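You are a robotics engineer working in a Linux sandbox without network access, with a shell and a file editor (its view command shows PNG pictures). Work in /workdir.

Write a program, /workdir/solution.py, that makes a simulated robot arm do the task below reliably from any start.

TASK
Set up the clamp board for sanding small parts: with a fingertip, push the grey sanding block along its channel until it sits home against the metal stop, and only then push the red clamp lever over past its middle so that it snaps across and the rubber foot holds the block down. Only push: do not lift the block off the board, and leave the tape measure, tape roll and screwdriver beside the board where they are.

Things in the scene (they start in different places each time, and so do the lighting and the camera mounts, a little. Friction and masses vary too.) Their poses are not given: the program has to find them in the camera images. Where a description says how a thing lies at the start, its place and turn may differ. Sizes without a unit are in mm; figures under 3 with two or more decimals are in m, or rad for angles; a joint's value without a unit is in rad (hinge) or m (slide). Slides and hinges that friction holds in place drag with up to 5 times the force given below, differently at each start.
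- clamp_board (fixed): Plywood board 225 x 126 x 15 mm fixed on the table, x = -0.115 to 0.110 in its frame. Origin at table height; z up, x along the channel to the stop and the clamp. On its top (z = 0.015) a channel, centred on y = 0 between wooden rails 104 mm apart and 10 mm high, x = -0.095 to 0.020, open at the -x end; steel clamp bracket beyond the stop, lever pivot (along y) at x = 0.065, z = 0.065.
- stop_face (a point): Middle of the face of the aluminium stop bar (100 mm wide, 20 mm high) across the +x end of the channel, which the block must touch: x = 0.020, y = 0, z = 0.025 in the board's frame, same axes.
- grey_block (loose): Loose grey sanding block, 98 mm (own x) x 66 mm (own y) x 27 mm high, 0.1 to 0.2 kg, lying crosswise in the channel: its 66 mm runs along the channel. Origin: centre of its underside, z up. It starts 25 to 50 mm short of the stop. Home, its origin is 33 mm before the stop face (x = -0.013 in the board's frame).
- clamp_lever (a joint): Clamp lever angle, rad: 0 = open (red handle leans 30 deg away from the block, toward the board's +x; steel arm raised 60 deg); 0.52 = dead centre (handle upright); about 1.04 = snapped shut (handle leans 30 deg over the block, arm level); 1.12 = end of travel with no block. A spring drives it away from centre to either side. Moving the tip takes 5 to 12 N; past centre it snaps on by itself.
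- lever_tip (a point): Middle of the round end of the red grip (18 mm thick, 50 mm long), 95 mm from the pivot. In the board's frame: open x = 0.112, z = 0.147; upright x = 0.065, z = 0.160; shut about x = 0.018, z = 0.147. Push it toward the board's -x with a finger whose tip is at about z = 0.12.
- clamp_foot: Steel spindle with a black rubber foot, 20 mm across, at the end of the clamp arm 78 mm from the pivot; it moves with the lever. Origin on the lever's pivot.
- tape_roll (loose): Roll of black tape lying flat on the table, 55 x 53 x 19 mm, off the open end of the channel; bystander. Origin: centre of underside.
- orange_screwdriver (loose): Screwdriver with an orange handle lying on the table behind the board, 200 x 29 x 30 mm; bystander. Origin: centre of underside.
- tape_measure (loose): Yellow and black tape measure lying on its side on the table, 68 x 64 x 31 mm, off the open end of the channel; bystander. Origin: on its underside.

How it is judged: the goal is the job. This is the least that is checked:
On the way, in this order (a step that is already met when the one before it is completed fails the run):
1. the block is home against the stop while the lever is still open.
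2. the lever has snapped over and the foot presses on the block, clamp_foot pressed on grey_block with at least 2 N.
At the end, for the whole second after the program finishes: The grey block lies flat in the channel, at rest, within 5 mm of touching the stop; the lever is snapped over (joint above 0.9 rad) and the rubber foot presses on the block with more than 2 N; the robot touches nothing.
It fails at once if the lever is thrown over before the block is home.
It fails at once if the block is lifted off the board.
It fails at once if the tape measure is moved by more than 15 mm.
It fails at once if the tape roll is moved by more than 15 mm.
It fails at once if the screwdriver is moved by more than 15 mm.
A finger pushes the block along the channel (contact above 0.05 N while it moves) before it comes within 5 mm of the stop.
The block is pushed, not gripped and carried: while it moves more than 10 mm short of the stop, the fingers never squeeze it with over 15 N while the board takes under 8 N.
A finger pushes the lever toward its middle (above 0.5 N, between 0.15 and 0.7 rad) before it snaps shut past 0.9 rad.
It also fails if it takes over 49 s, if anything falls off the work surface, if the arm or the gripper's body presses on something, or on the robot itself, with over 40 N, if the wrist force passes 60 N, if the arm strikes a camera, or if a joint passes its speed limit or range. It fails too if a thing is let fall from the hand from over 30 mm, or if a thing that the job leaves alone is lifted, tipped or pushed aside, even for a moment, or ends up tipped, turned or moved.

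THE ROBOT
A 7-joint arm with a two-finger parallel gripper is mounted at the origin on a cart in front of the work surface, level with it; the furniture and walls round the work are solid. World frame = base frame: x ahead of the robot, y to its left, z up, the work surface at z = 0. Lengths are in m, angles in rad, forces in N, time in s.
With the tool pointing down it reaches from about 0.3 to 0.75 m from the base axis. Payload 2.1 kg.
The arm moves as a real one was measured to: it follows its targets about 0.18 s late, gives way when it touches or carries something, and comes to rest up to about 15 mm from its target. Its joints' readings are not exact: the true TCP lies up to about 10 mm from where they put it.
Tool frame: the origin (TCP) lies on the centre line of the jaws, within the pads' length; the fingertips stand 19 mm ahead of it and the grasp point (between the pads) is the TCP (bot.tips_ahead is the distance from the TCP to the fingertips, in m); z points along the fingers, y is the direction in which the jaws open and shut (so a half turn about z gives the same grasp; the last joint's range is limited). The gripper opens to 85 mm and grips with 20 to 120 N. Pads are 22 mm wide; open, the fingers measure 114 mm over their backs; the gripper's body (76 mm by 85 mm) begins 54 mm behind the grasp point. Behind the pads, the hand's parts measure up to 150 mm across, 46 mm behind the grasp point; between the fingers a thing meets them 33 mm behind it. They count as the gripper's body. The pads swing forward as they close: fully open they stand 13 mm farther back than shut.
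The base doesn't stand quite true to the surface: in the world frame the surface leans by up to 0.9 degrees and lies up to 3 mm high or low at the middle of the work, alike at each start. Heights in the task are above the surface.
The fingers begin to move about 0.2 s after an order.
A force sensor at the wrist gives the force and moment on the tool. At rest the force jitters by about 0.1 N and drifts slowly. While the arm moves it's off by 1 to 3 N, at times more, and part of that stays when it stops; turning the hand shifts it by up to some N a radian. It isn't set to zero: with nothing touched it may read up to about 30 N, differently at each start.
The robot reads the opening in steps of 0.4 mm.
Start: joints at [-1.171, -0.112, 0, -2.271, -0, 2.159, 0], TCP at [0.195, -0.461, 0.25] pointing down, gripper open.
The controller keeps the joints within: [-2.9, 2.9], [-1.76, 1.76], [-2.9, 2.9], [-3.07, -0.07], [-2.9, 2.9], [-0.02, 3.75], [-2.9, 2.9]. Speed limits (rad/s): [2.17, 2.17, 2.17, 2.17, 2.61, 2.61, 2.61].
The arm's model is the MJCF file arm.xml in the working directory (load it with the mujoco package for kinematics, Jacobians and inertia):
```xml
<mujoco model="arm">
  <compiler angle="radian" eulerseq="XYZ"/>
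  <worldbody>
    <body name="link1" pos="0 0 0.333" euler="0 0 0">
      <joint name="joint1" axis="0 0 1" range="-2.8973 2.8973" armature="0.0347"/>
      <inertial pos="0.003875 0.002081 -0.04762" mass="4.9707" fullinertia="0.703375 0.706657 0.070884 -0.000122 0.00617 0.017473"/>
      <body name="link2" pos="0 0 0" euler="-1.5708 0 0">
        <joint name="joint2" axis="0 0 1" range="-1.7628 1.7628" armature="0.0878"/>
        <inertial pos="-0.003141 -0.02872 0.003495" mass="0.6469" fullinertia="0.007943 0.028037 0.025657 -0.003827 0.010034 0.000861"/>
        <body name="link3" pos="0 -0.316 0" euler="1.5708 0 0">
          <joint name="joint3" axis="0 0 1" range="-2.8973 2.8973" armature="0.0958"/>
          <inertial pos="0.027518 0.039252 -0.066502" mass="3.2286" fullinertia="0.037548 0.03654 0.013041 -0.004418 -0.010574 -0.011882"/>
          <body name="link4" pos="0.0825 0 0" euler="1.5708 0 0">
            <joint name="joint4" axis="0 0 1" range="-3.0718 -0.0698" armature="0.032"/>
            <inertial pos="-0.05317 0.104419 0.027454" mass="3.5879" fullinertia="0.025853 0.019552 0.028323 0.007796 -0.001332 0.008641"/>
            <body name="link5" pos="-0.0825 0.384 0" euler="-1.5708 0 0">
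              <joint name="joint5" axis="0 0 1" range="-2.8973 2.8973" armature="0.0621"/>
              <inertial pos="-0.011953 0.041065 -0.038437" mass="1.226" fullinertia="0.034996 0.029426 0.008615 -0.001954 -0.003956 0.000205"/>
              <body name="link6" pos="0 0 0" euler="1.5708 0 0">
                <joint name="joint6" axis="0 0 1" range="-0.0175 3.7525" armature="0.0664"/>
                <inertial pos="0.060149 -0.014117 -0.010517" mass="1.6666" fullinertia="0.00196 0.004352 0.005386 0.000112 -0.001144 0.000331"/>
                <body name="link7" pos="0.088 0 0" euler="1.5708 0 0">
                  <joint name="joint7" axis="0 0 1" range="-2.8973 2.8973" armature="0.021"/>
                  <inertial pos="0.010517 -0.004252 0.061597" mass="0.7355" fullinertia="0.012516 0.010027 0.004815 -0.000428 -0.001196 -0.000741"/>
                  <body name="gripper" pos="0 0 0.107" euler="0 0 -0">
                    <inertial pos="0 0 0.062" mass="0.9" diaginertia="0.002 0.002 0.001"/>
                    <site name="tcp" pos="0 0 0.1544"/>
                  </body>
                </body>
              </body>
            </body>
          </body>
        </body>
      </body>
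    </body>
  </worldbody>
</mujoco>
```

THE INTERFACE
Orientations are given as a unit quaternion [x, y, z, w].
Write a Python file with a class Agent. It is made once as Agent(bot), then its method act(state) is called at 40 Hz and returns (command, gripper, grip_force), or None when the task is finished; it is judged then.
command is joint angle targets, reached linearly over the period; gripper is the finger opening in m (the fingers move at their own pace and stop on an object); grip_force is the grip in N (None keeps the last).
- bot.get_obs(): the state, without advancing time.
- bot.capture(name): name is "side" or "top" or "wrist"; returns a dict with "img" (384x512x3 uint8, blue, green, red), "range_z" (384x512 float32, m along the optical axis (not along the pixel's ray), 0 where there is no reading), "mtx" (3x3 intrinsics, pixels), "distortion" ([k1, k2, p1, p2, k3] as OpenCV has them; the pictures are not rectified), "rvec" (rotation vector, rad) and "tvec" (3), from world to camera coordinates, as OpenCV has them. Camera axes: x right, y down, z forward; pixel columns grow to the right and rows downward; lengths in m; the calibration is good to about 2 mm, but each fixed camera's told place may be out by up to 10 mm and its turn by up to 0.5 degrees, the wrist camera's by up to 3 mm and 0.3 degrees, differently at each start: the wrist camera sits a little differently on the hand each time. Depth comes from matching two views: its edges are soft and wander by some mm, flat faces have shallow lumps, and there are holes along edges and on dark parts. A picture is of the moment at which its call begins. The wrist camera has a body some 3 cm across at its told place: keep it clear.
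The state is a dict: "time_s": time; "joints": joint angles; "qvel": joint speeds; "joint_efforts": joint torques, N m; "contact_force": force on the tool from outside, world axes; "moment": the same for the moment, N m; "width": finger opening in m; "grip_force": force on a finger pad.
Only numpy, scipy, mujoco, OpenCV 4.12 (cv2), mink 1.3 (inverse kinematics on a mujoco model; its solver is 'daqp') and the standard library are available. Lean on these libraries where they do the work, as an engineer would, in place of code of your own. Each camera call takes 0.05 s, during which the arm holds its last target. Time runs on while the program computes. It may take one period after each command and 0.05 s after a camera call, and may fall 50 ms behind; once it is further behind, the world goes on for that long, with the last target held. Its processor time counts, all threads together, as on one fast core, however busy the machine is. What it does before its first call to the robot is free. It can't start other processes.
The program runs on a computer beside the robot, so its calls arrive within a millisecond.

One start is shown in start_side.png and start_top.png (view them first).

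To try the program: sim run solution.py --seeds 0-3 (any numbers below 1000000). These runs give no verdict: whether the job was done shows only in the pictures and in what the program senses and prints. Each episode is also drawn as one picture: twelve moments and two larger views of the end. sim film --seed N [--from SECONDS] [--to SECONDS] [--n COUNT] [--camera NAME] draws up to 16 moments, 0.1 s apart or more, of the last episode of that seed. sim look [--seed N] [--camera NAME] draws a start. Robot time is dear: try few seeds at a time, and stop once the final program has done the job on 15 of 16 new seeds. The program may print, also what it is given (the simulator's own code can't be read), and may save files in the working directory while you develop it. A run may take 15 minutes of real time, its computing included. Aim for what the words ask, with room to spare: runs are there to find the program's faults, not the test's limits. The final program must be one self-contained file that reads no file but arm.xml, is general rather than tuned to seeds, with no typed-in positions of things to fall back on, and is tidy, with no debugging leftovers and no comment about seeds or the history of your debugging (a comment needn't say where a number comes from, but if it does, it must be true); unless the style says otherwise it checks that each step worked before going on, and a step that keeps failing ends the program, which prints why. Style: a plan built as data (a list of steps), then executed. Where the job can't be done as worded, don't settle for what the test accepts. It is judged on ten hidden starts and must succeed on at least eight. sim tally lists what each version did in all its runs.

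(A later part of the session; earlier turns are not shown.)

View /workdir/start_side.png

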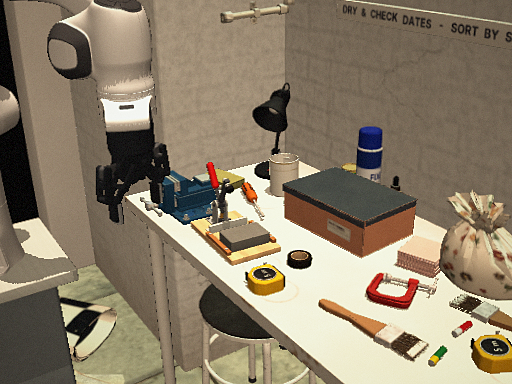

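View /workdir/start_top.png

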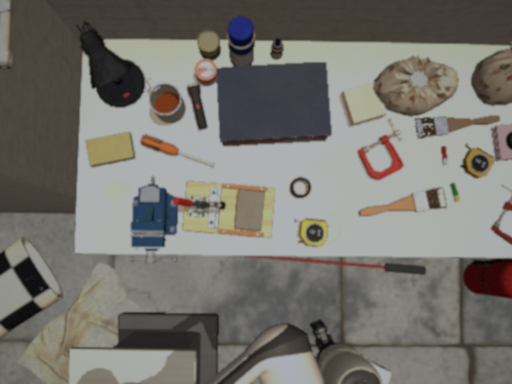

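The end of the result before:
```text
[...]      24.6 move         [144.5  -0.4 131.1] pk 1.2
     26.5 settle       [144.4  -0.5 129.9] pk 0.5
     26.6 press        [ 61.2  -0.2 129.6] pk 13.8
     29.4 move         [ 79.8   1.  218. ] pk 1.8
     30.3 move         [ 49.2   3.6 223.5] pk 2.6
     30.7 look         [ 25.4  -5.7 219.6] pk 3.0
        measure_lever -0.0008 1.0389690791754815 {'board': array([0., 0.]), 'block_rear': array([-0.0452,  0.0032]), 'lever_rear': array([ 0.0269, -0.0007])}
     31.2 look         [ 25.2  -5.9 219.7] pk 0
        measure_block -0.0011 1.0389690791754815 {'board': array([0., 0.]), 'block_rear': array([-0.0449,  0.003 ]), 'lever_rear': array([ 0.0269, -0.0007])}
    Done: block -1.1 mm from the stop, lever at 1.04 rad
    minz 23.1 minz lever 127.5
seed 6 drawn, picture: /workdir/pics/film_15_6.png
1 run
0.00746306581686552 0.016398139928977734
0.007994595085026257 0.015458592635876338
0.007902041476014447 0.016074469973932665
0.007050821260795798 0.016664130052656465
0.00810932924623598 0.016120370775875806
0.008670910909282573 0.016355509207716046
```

```bash
cd /workdir; sim run solution.py --seeds 100-107
```

```bash
cd /workdir; sed -n 1,125p solution.py; awk 'length>100' solution.py
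```

```text
seed 100: ran (21.15 s, 0.35 s of it while the program computed)
  peaks (forces smoothed over 0.04 s; joint_speed as a share of its limit): {'wrist_N': 16.4, 'joint_speed': 0.53}
  printed:
    Done: block -0.9 mm from the stop, lever at 1.03 rad
seed 101: ran (22.49 s, 0.32 s of it while the program computed)
  peaks (forces smoothed over 0.04 s; joint_speed as a share of its limit): {'wrist_N': 14.26, 'joint_speed': 0.54}
  printed:
    Done: block -1.0 mm from the stop, lever at 1.04 rad
seed 102: ran (21.65 s, 0.35 s of it while the program computed)
  peaks (forces smoothed over 0.04 s; joint_speed as a share of its limit): {'wrist_N': 15.29, 'joint_speed': 0.54}
  printed:
    Done: block -1.1 mm from the stop, lever at 1.04 rad
seed 103: ran (22.05 s, 0.33 s of it while the program computed)
  peaks (forces smoothed over 0.04 s; joint_speed as a share of its limit): {'wrist_N': 13.91, 'joint_speed': 0.54}
  printed:
    Done: block -0.6 mm from the stop, lever at 1.04 rad
seed 104: ran (21.37 s, 0.25 s of it while the program computed)
  peaks (forces smoothed over 0.04 s; joint_speed as a share of its limit): {'wrist_N': 15.35, 'joint_speed': 0.53}
  printed:
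    Done: block -0.7 mm from the stop, lever at 1.04 rad
seed 105: ran (22.29 s, 0.39 s of it while the program computed)
  peaks (forces smoothed over 0.04 s; joint_speed as a share of its limit): {'wrist_N': 15.78, 'joint_speed': 0.54}
  printed:
    Done: block -0.4 mm from the stop, lever at 1.05 rad
seed 106: ran (21.23 s, 0.26 s of it while the program computed)
  peaks (forces smoothed over 0.04 s; joint_speed as a share of its limit): {'wrist_N': 15.46, 'joint_speed': 0.54}
  printed:
    Done: block -0.7 mm from the stop, lever at 1.05 rad
seed 107: ran (24.38 s, 0.31 s of it while the program computed)
  peaks (forces smoothed over 0.04 s; joint_speed as a share of its limit): {'wrist_N': 13.11, 'joint_speed': 0.54}
  printed:
    Done: block -0.6 mm from the stop, lever at 1.04 rad
seed 100 drawn, picture: /workdir/pics/film_23_100.png
seed 101 drawn, picture: /workdir/pics/film_23_101.png
seed 102 drawn, picture: /workdir/pics/film_23_102.png
seed 103 drawn, picture: /workdir/pics/film_23_103.png
seed 104 drawn, picture: /workdir/pics/film_23_104.png
seed 105 drawn, picture: /workdir/pics/film_23_105.png
seed 106 drawn, picture: /workdir/pics/film_23_106.png
seed 107 drawn, picture: /workdir/pics/film_23_107.png
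8 run
```

```text
"""Push the sanding block home against its stop, then push the clamp lever over.

The top camera finds the board and the wrist camera measures board, block and lever from
close by. Both pushes are made with the side of the nearly shut fingers, pointing down.
The job is the list PLAN, which Agent executes. Units: m, rad, N, s.
"""
from collections import deque
from dataclasses import dataclass

import cv2
import mink
import mujoco
import numpy as np
from scipy import ndimage, optimize, special
from scipy.spatial.transform import Rotation

# The things, in the board's frame.
BOARD_MIDDLE_X = -0.0025
BOARD_HALF = (0.1125, 0.063)
BOARD_TOP = 0.015
CHANNEL_START_X = -0.095
CHANNEL_HALF_WIDTH = 0.052
RAIL_TOP = 0.025
STOP_X = 0.020
BLOCK_HALF = (0.033, 0.049)
BLOCK_TOP = 0.042
PIVOT_X = 0.065
LEVER_LENGTH = 0.095
LEVER_UPRIGHT = 0.52
GRIP_RADIUS = 0.009

# The robot.
PERIOD = 0.025
DELAY_PERIODS = 3           # the arm's lateness, modelled as a delay and a first-order lag
LAG = 0.1
ERROR_GAIN = 0.5            # proportional feedback on the joint readings
TRIM_GAIN = 2.2             # 1/s, integral feedback on the joint readings
TRIM_LIMIT = 0.1
SWING_SPEED = 1.4           # rad/s, of the fastest joint
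TURN_SPEED = 0.3            # rad/s, of the hand on a straight move
PAD_HALF_WIDTH = 0.011
JAW_GAP = 0.006             # the slot between the pads centres the round grip
GRIP_FORCE = 20.0
POINTING_DOWN = np.diag([1.0, -1.0, -1.0])  # tool in the board's frame, camera on the -x side

# The job.
STANDOFF = PAD_HALF_WIDTH + 0.013
BLOCK_PUSH_Z = 0.029
BLOCK_PUSH_END_Z = 0.025    # the push slopes down so that friction holds the block down
LEVER_PUSH_Z = 0.130        # keeps the grip's end on the pads and the fingertips above a vise
LEVER_PUSH_END_X = 0.062    # well past dead centre, short of the shut handle
SAFE_Z = 0.22
HOME_GAP = 0.003
OPEN_ANGLE = 0.2
SHUT_ANGLE = 0.9
BUMP_FORCE = 12.0
SEAT_FORCE = 6.0
MAX_FORCE = 35.0
ATTEMPTS = 3
DEADLINE = 45.0


class StepFailed(Exception):
    """A step did not have the effect that it should."""


@dataclass(frozen=True)
class Spot:
    """A fingertip place in the board's axes: x from an anchor, z above the table."""
    anchor: str
    x: float
    z: float


@dataclass(frozen=True)
class Stage:
    """Steps, each (Agent method, arguments...), that are repeated together if one fails."""
    name: str
    steps: list


OVER_BLOCK = Spot("board", 0.02, SAFE_Z)
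OVER_LEVER = Spot("board", 0.15, SAFE_Z)
BEHIND_BLOCK = Spot("block_rear", -STANDOFF, BLOCK_PUSH_Z)
BEHIND_LEVER = Spot("lever_rear", STANDOFF, LEVER_PUSH_Z)
HOME_PUSH_X = STOP_X - 2 * BLOCK_HALF[0] - PAD_HALF_WIDTH

PLAN = [
    Stage("find the board", [
        ("find_board",),
        ("swing", OVER_BLOCK),
        ("look",),
    ]),
    Stage("push the block home", [
        ("move", OVER_BLOCK, 0.15),
        ("look",),
        ("measure_block",),
        ("check_room", BEHIND_BLOCK),
        ("move", Spot("block_rear", -STANDOFF, 0.07), 0.11),
        ("settle",),
        ("move", BEHIND_BLOCK, 0.03),
        ("settle",),
        ("push_to_stop", Spot("board", HOME_PUSH_X + 0.025, BLOCK_PUSH_END_Z), 0.025),
        ("press", Spot("board", HOME_PUSH_X - 0.02, BLOCK_PUSH_END_Z), 0.05),
        ("move", Spot("board", HOME_PUSH_X - 0.02, 0.11), 0.12),
        ("move", OVER_BLOCK, 0.15),
        ("look",),
        ("measure_block",),
        ("check_block_home",),
    ]),
    Stage("throw the lever", [
        ("move", OVER_LEVER, 0.15),
        ("look",),
        ("measure_lever",),
        ("check_lever_open",),
        ("check_room", BEHIND_LEVER),
        ("move", BEHIND_LEVER, 0.05),
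        ("settle",),
        ("press", Spot("board", LEVER_PUSH_END_X, LEVER_PUSH_Z), 0.03),
        ("move", Spot("board", LEVER_PUSH_END_X + 0.02, SAFE_Z), 0.1),
        ("move", OVER_BLOCK, 0.15),
        ("look",),
        ("measure_lever",),
        ("check_lever_shut",),
    ]),
```

```bash
cd /workdir; sim run solution.py --seeds 108-115 | grep -v drawn; python - <<'E'
import cv2,glob,numpy as np
F=sorted(glob.glob('pics/film_*_1[01][0-9].png'),key=lambda f:f[-7:]);print(len(F))
I=[cv2.resize(cv2.imread(f)[675:],(1000,375),interpolation=cv2.INTER_AREA) for f in F]
for k in(0,1): cv2.imwrite(f'dev/end{k}.png',np.vstack([np.hstack(I[i:i+2]) for i in range(8*k,8*k+8,2)]))
E
sim tally
```

View /workdir/dev/end0.png

View /workdir/dev/end1.png

```text
seed 108: ran (22.02 s, 0.29 s of it while the program computed)
  peaks (forces smoothed over 0.04 s; joint_speed as a share of its limit): {'wrist_N': 17.26, 'joint_speed': 0.54}
  printed:
    Done: block -0.7 mm from the stop, lever at 1.05 rad
seed 109: ran (21.46 s, 0.43 s of it while the program computed)
  peaks (forces smoothed over 0.04 s; joint_speed as a share of its limit): {'wrist_N': 13.95, 'joint_speed': 0.54}
  printed:
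    Done: block -1.2 mm from the stop, lever at 1.03 rad
seed 110: ran (22.86 s, 0.31 s of it while the program computed)
  peaks (forces smoothed over 0.04 s; joint_speed as a share of its limit): {'wrist_N': 12.92, 'joint_speed': 0.54}
  printed:
    Done: block -0.6 mm from the stop, lever at 1.05 rad
seed 111: ran (25.24 s, 0.32 s of it while the program computed)
  peaks (forces smoothed over 0.04 s; joint_speed as a share of its limit): {'wrist_N': 14.61, 'joint_speed': 0.54}
  printed:
    Done: block -0.4 mm from the stop, lever at 1.05 rad
seed 112: ran (21.94 s, 0.32 s of it while the program computed)
  peaks (forces smoothed over 0.04 s; joint_speed as a share of its limit): {'wrist_N': 15.21, 'joint_speed': 0.53}
  printed:
    Done: block -1.0 mm from the stop, lever at 1.04 rad
seed 113: ran (21.85 s, 0.35 s of it while the program computed)
  peaks (forces smoothed over 0.04 s; joint_speed as a share of its limit): {'wrist_N': 15.82, 'joint_speed': 0.53}
  printed:
    Done: block -0.9 mm from the stop, lever at 1.03 rad
seed 114: ran (22.16 s, 0.31 s of it while the program computed)
  peaks (forces smoothed over 0.04 s; joint_speed as a share of its limit): {'wrist_N': 13.78, 'joint_speed': 0.54}
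  printed:
    Done: block -1.0 mm from the stop, lever at 1.04 rad
seed 115: ran (24.79 s, 0.22 s of it while the program computed)
  peaks (forces smoothed over 0.04 s; joint_speed as a share of its limit): {'wrist_N': 12.39, 'joint_speed': 0.54}
  printed:
    Done: block -0.1 mm from the stop, lever at 1.06 rad
8 run
16
version 1, dev/dump.py: 6 runs, on seeds 0-5; peak wrist force 0 N, highest fall 0 mm, largest shift of a thing to be left alone 5 mm
version 2, dev/ex.py: 2 runs, on seeds 1-2; peak wrist force 1 N, highest fall 0 mm, largest shift of a thing to be left alone 4 mm
version 3, dev/logged.py: 2 runs, on seeds 1-2; peak wrist force 13 N, highest fall 0 mm, largest shift of a thing to be left alone 4 mm
version 4, dev/logged.py: 3 runs, on seeds 3-5; peak wrist force 17 N, highest fall 0 mm, largest shift of a thing to be left alone 4 mm
version 5, dev/logged.py: 1 runs, on seeds 0; peak wrist force 15 N, highest fall 0 mm, largest shift of a thing to be left alone 4 mm
version 6, dev/fault.py: 1 runs, on seeds 6; peak wrist force 14 N, highest fall 0 mm, largest shift of a thing to be left alone 4 mm
version 7, solution.py as it stands: 16 runs, on seeds 100-115; peak wrist force 17 N, highest fall 0 mm, largest shift of a thing to be left alone 4 mm
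```

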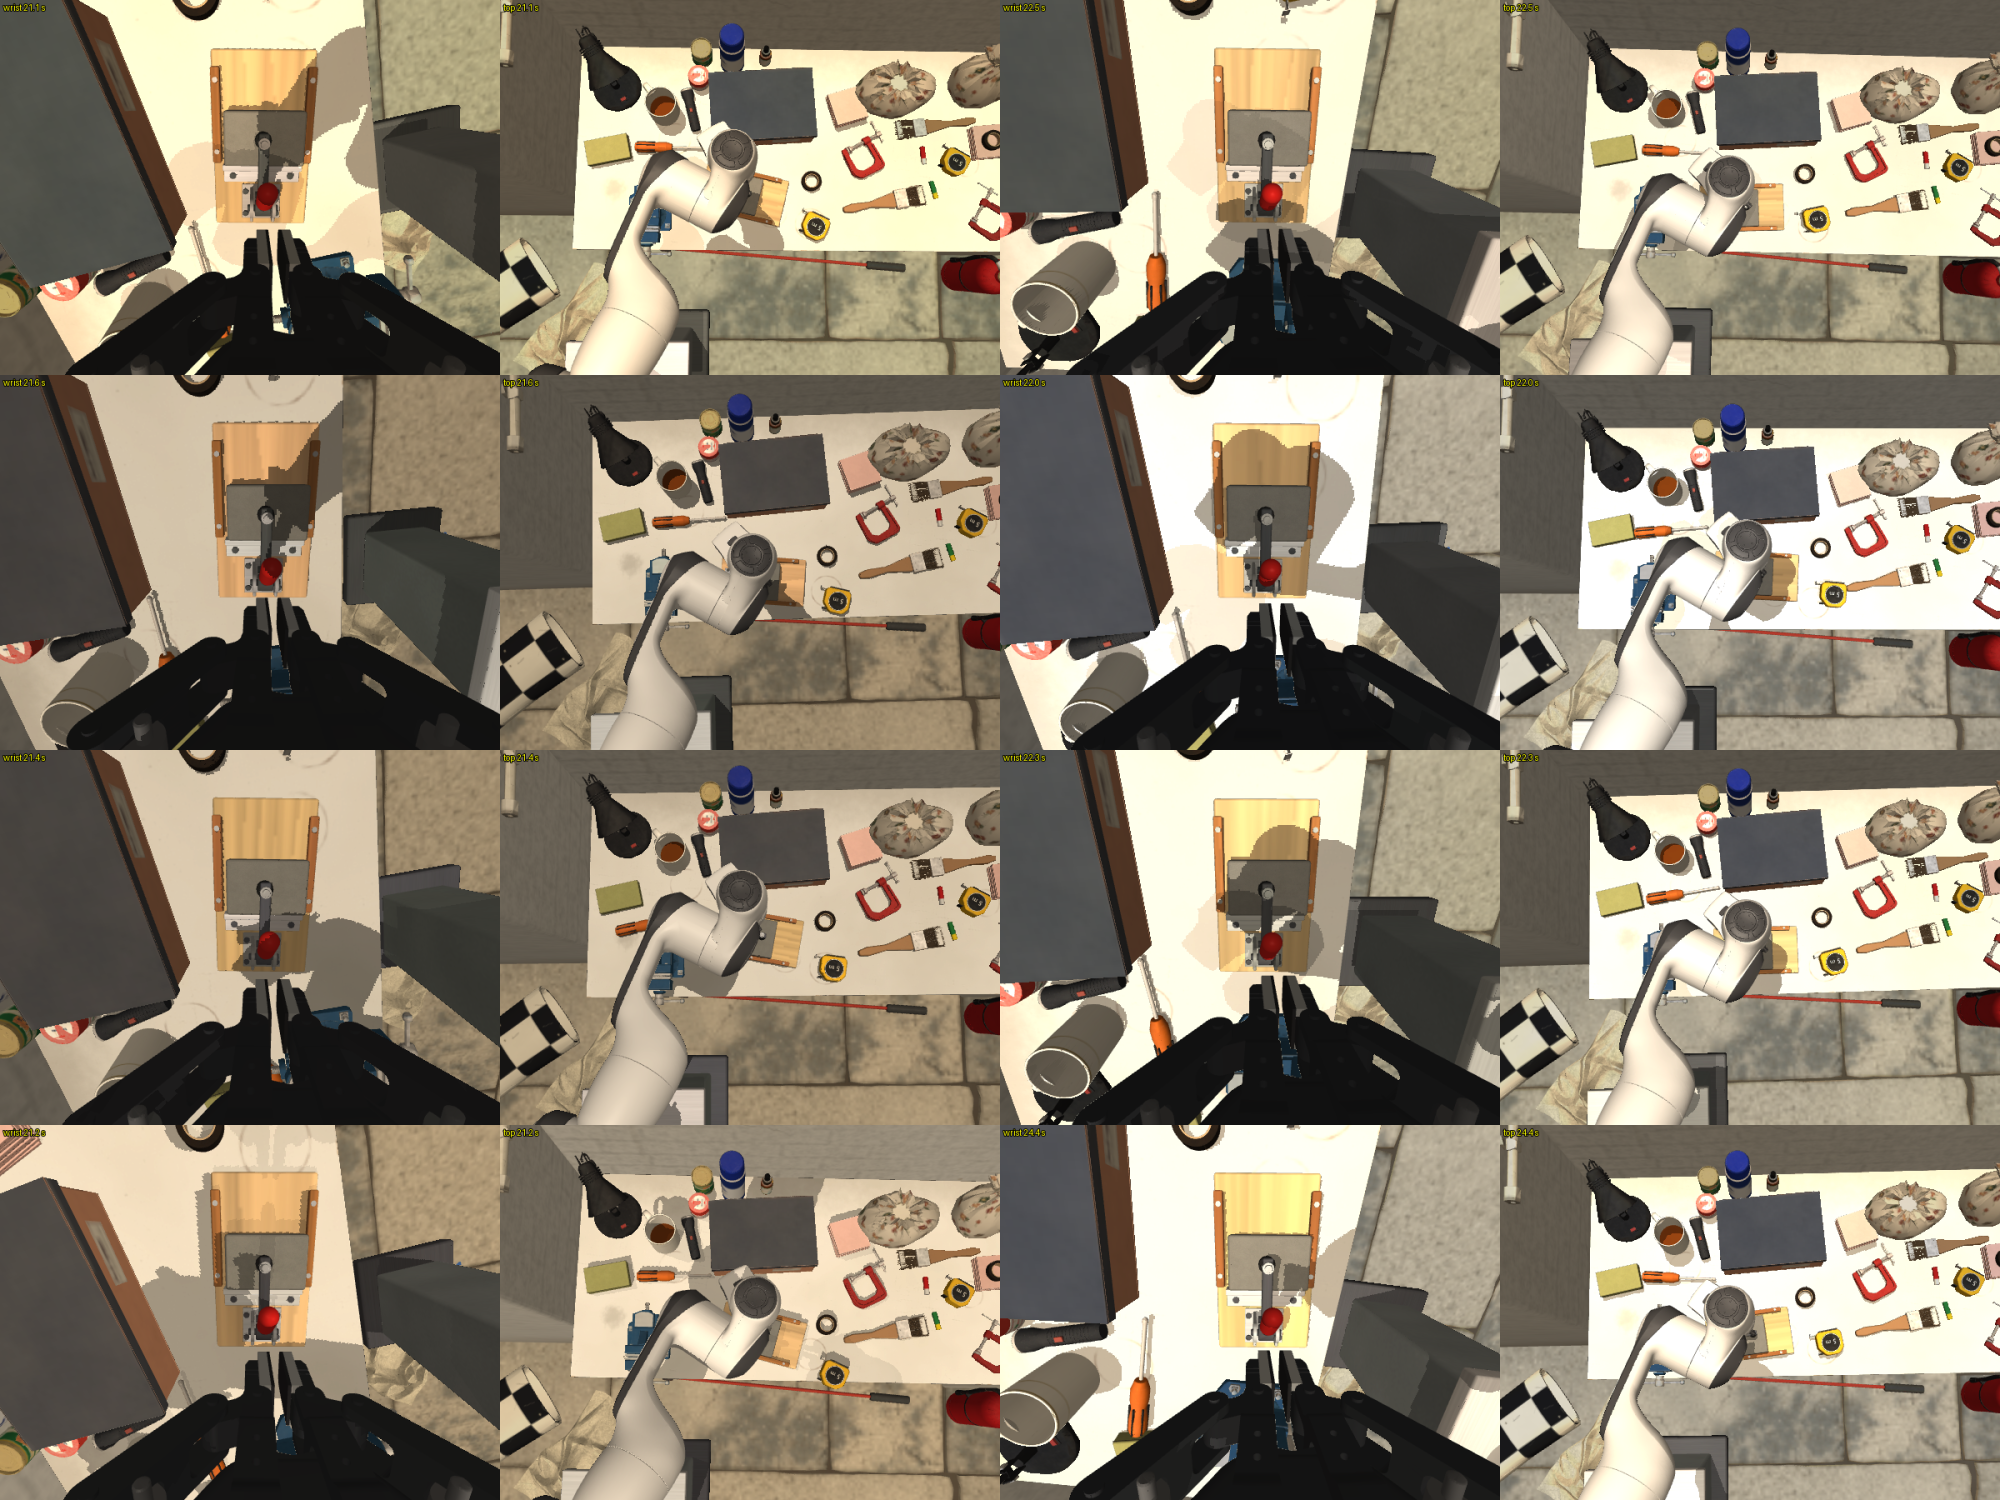

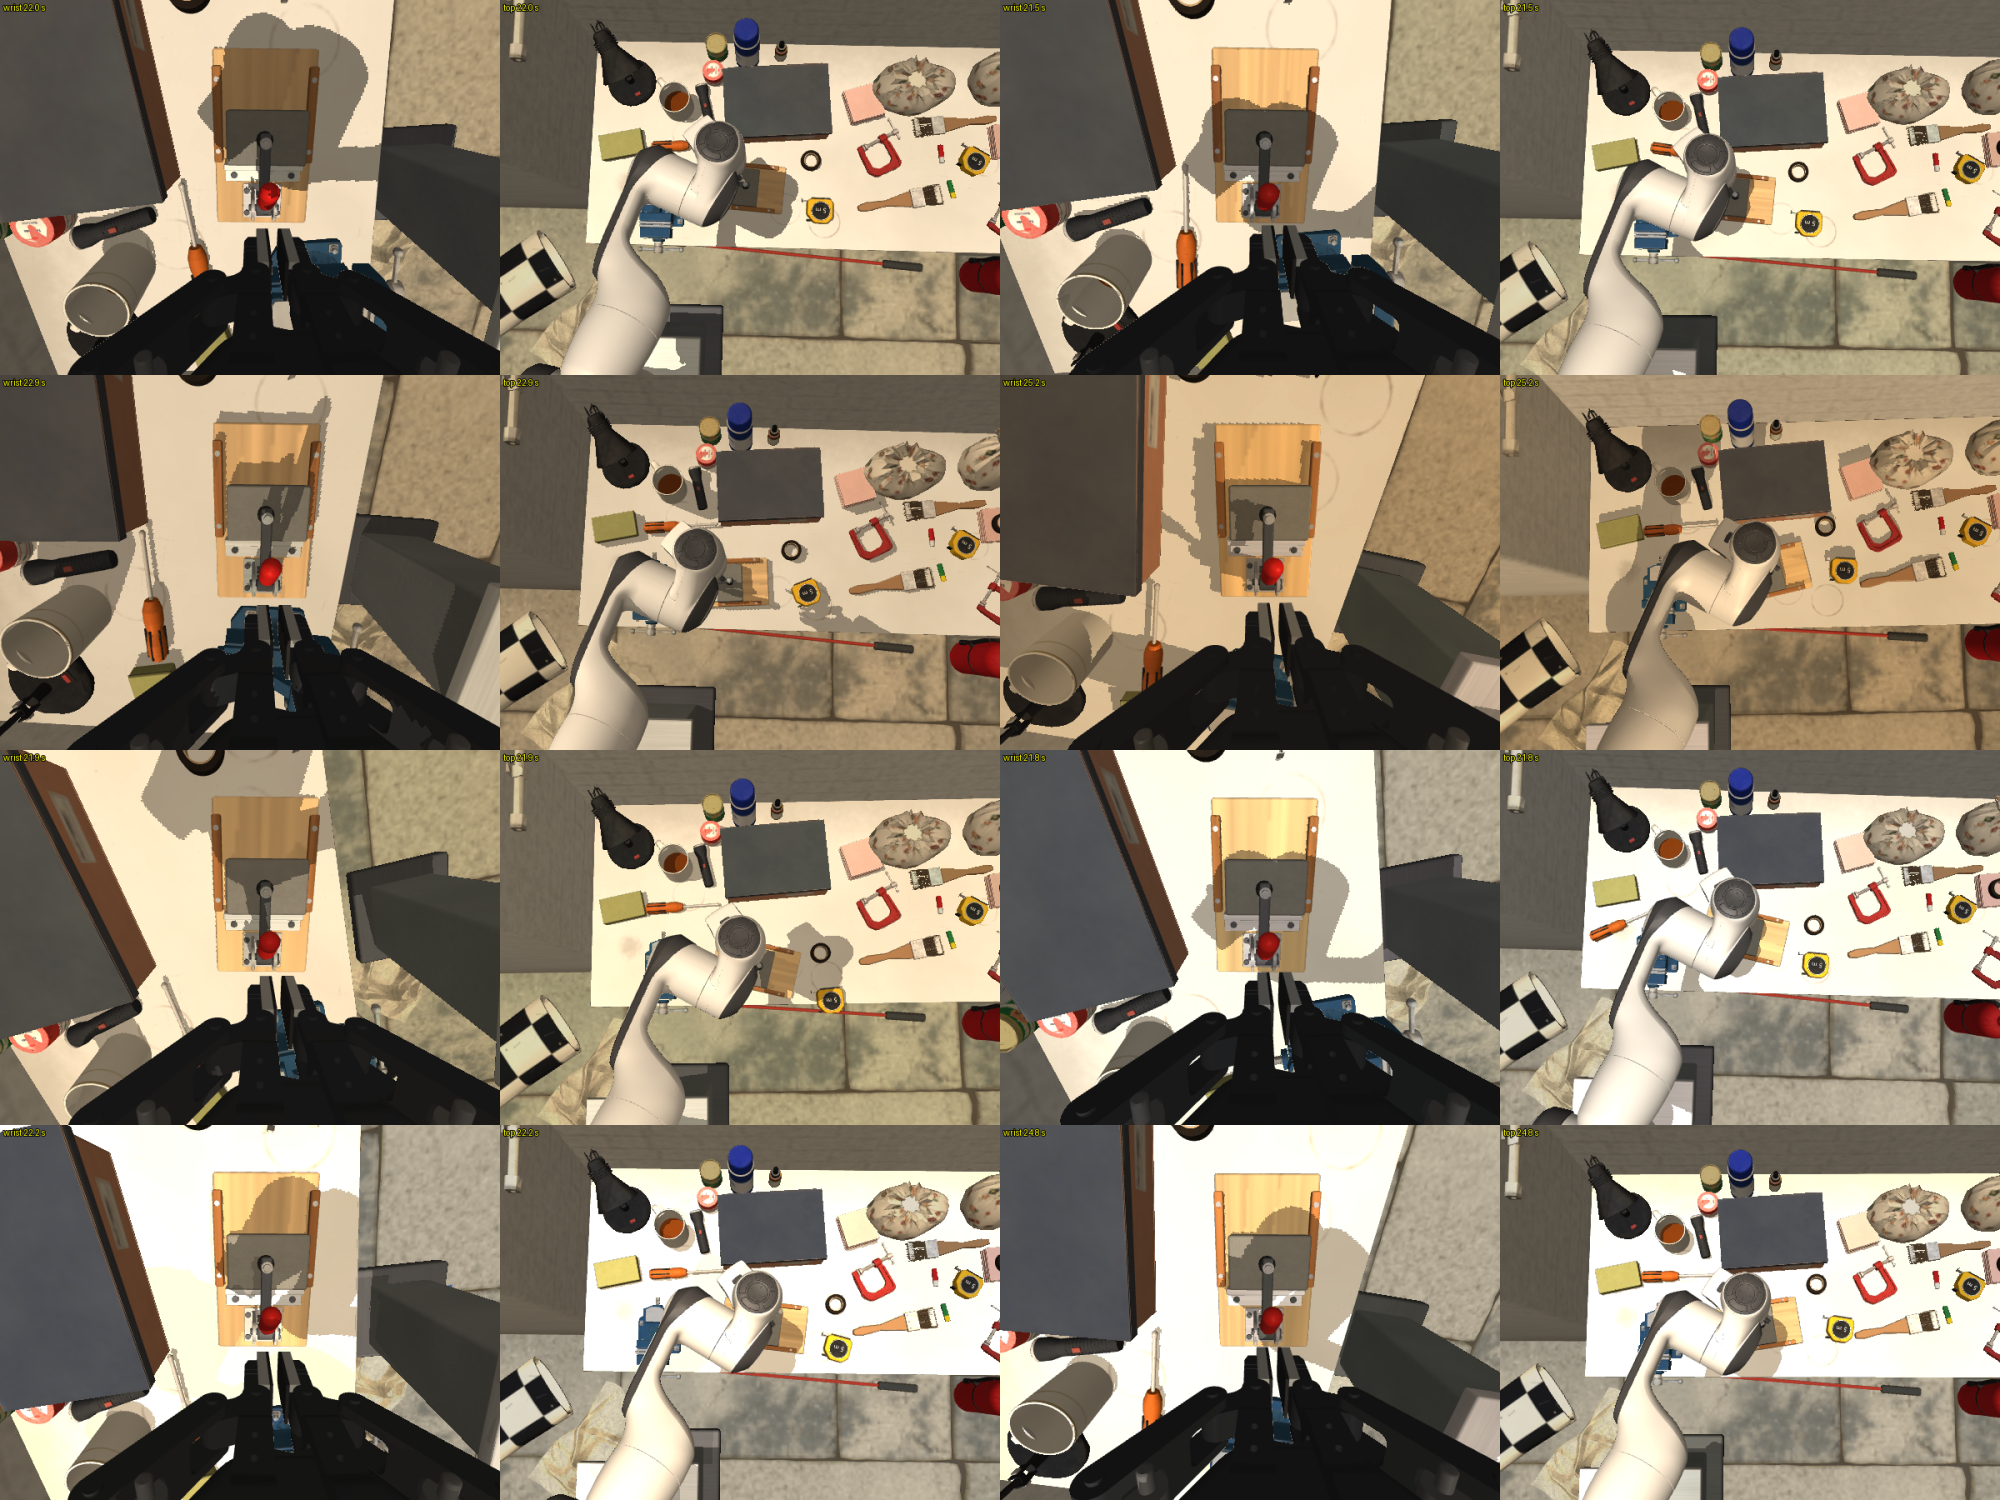

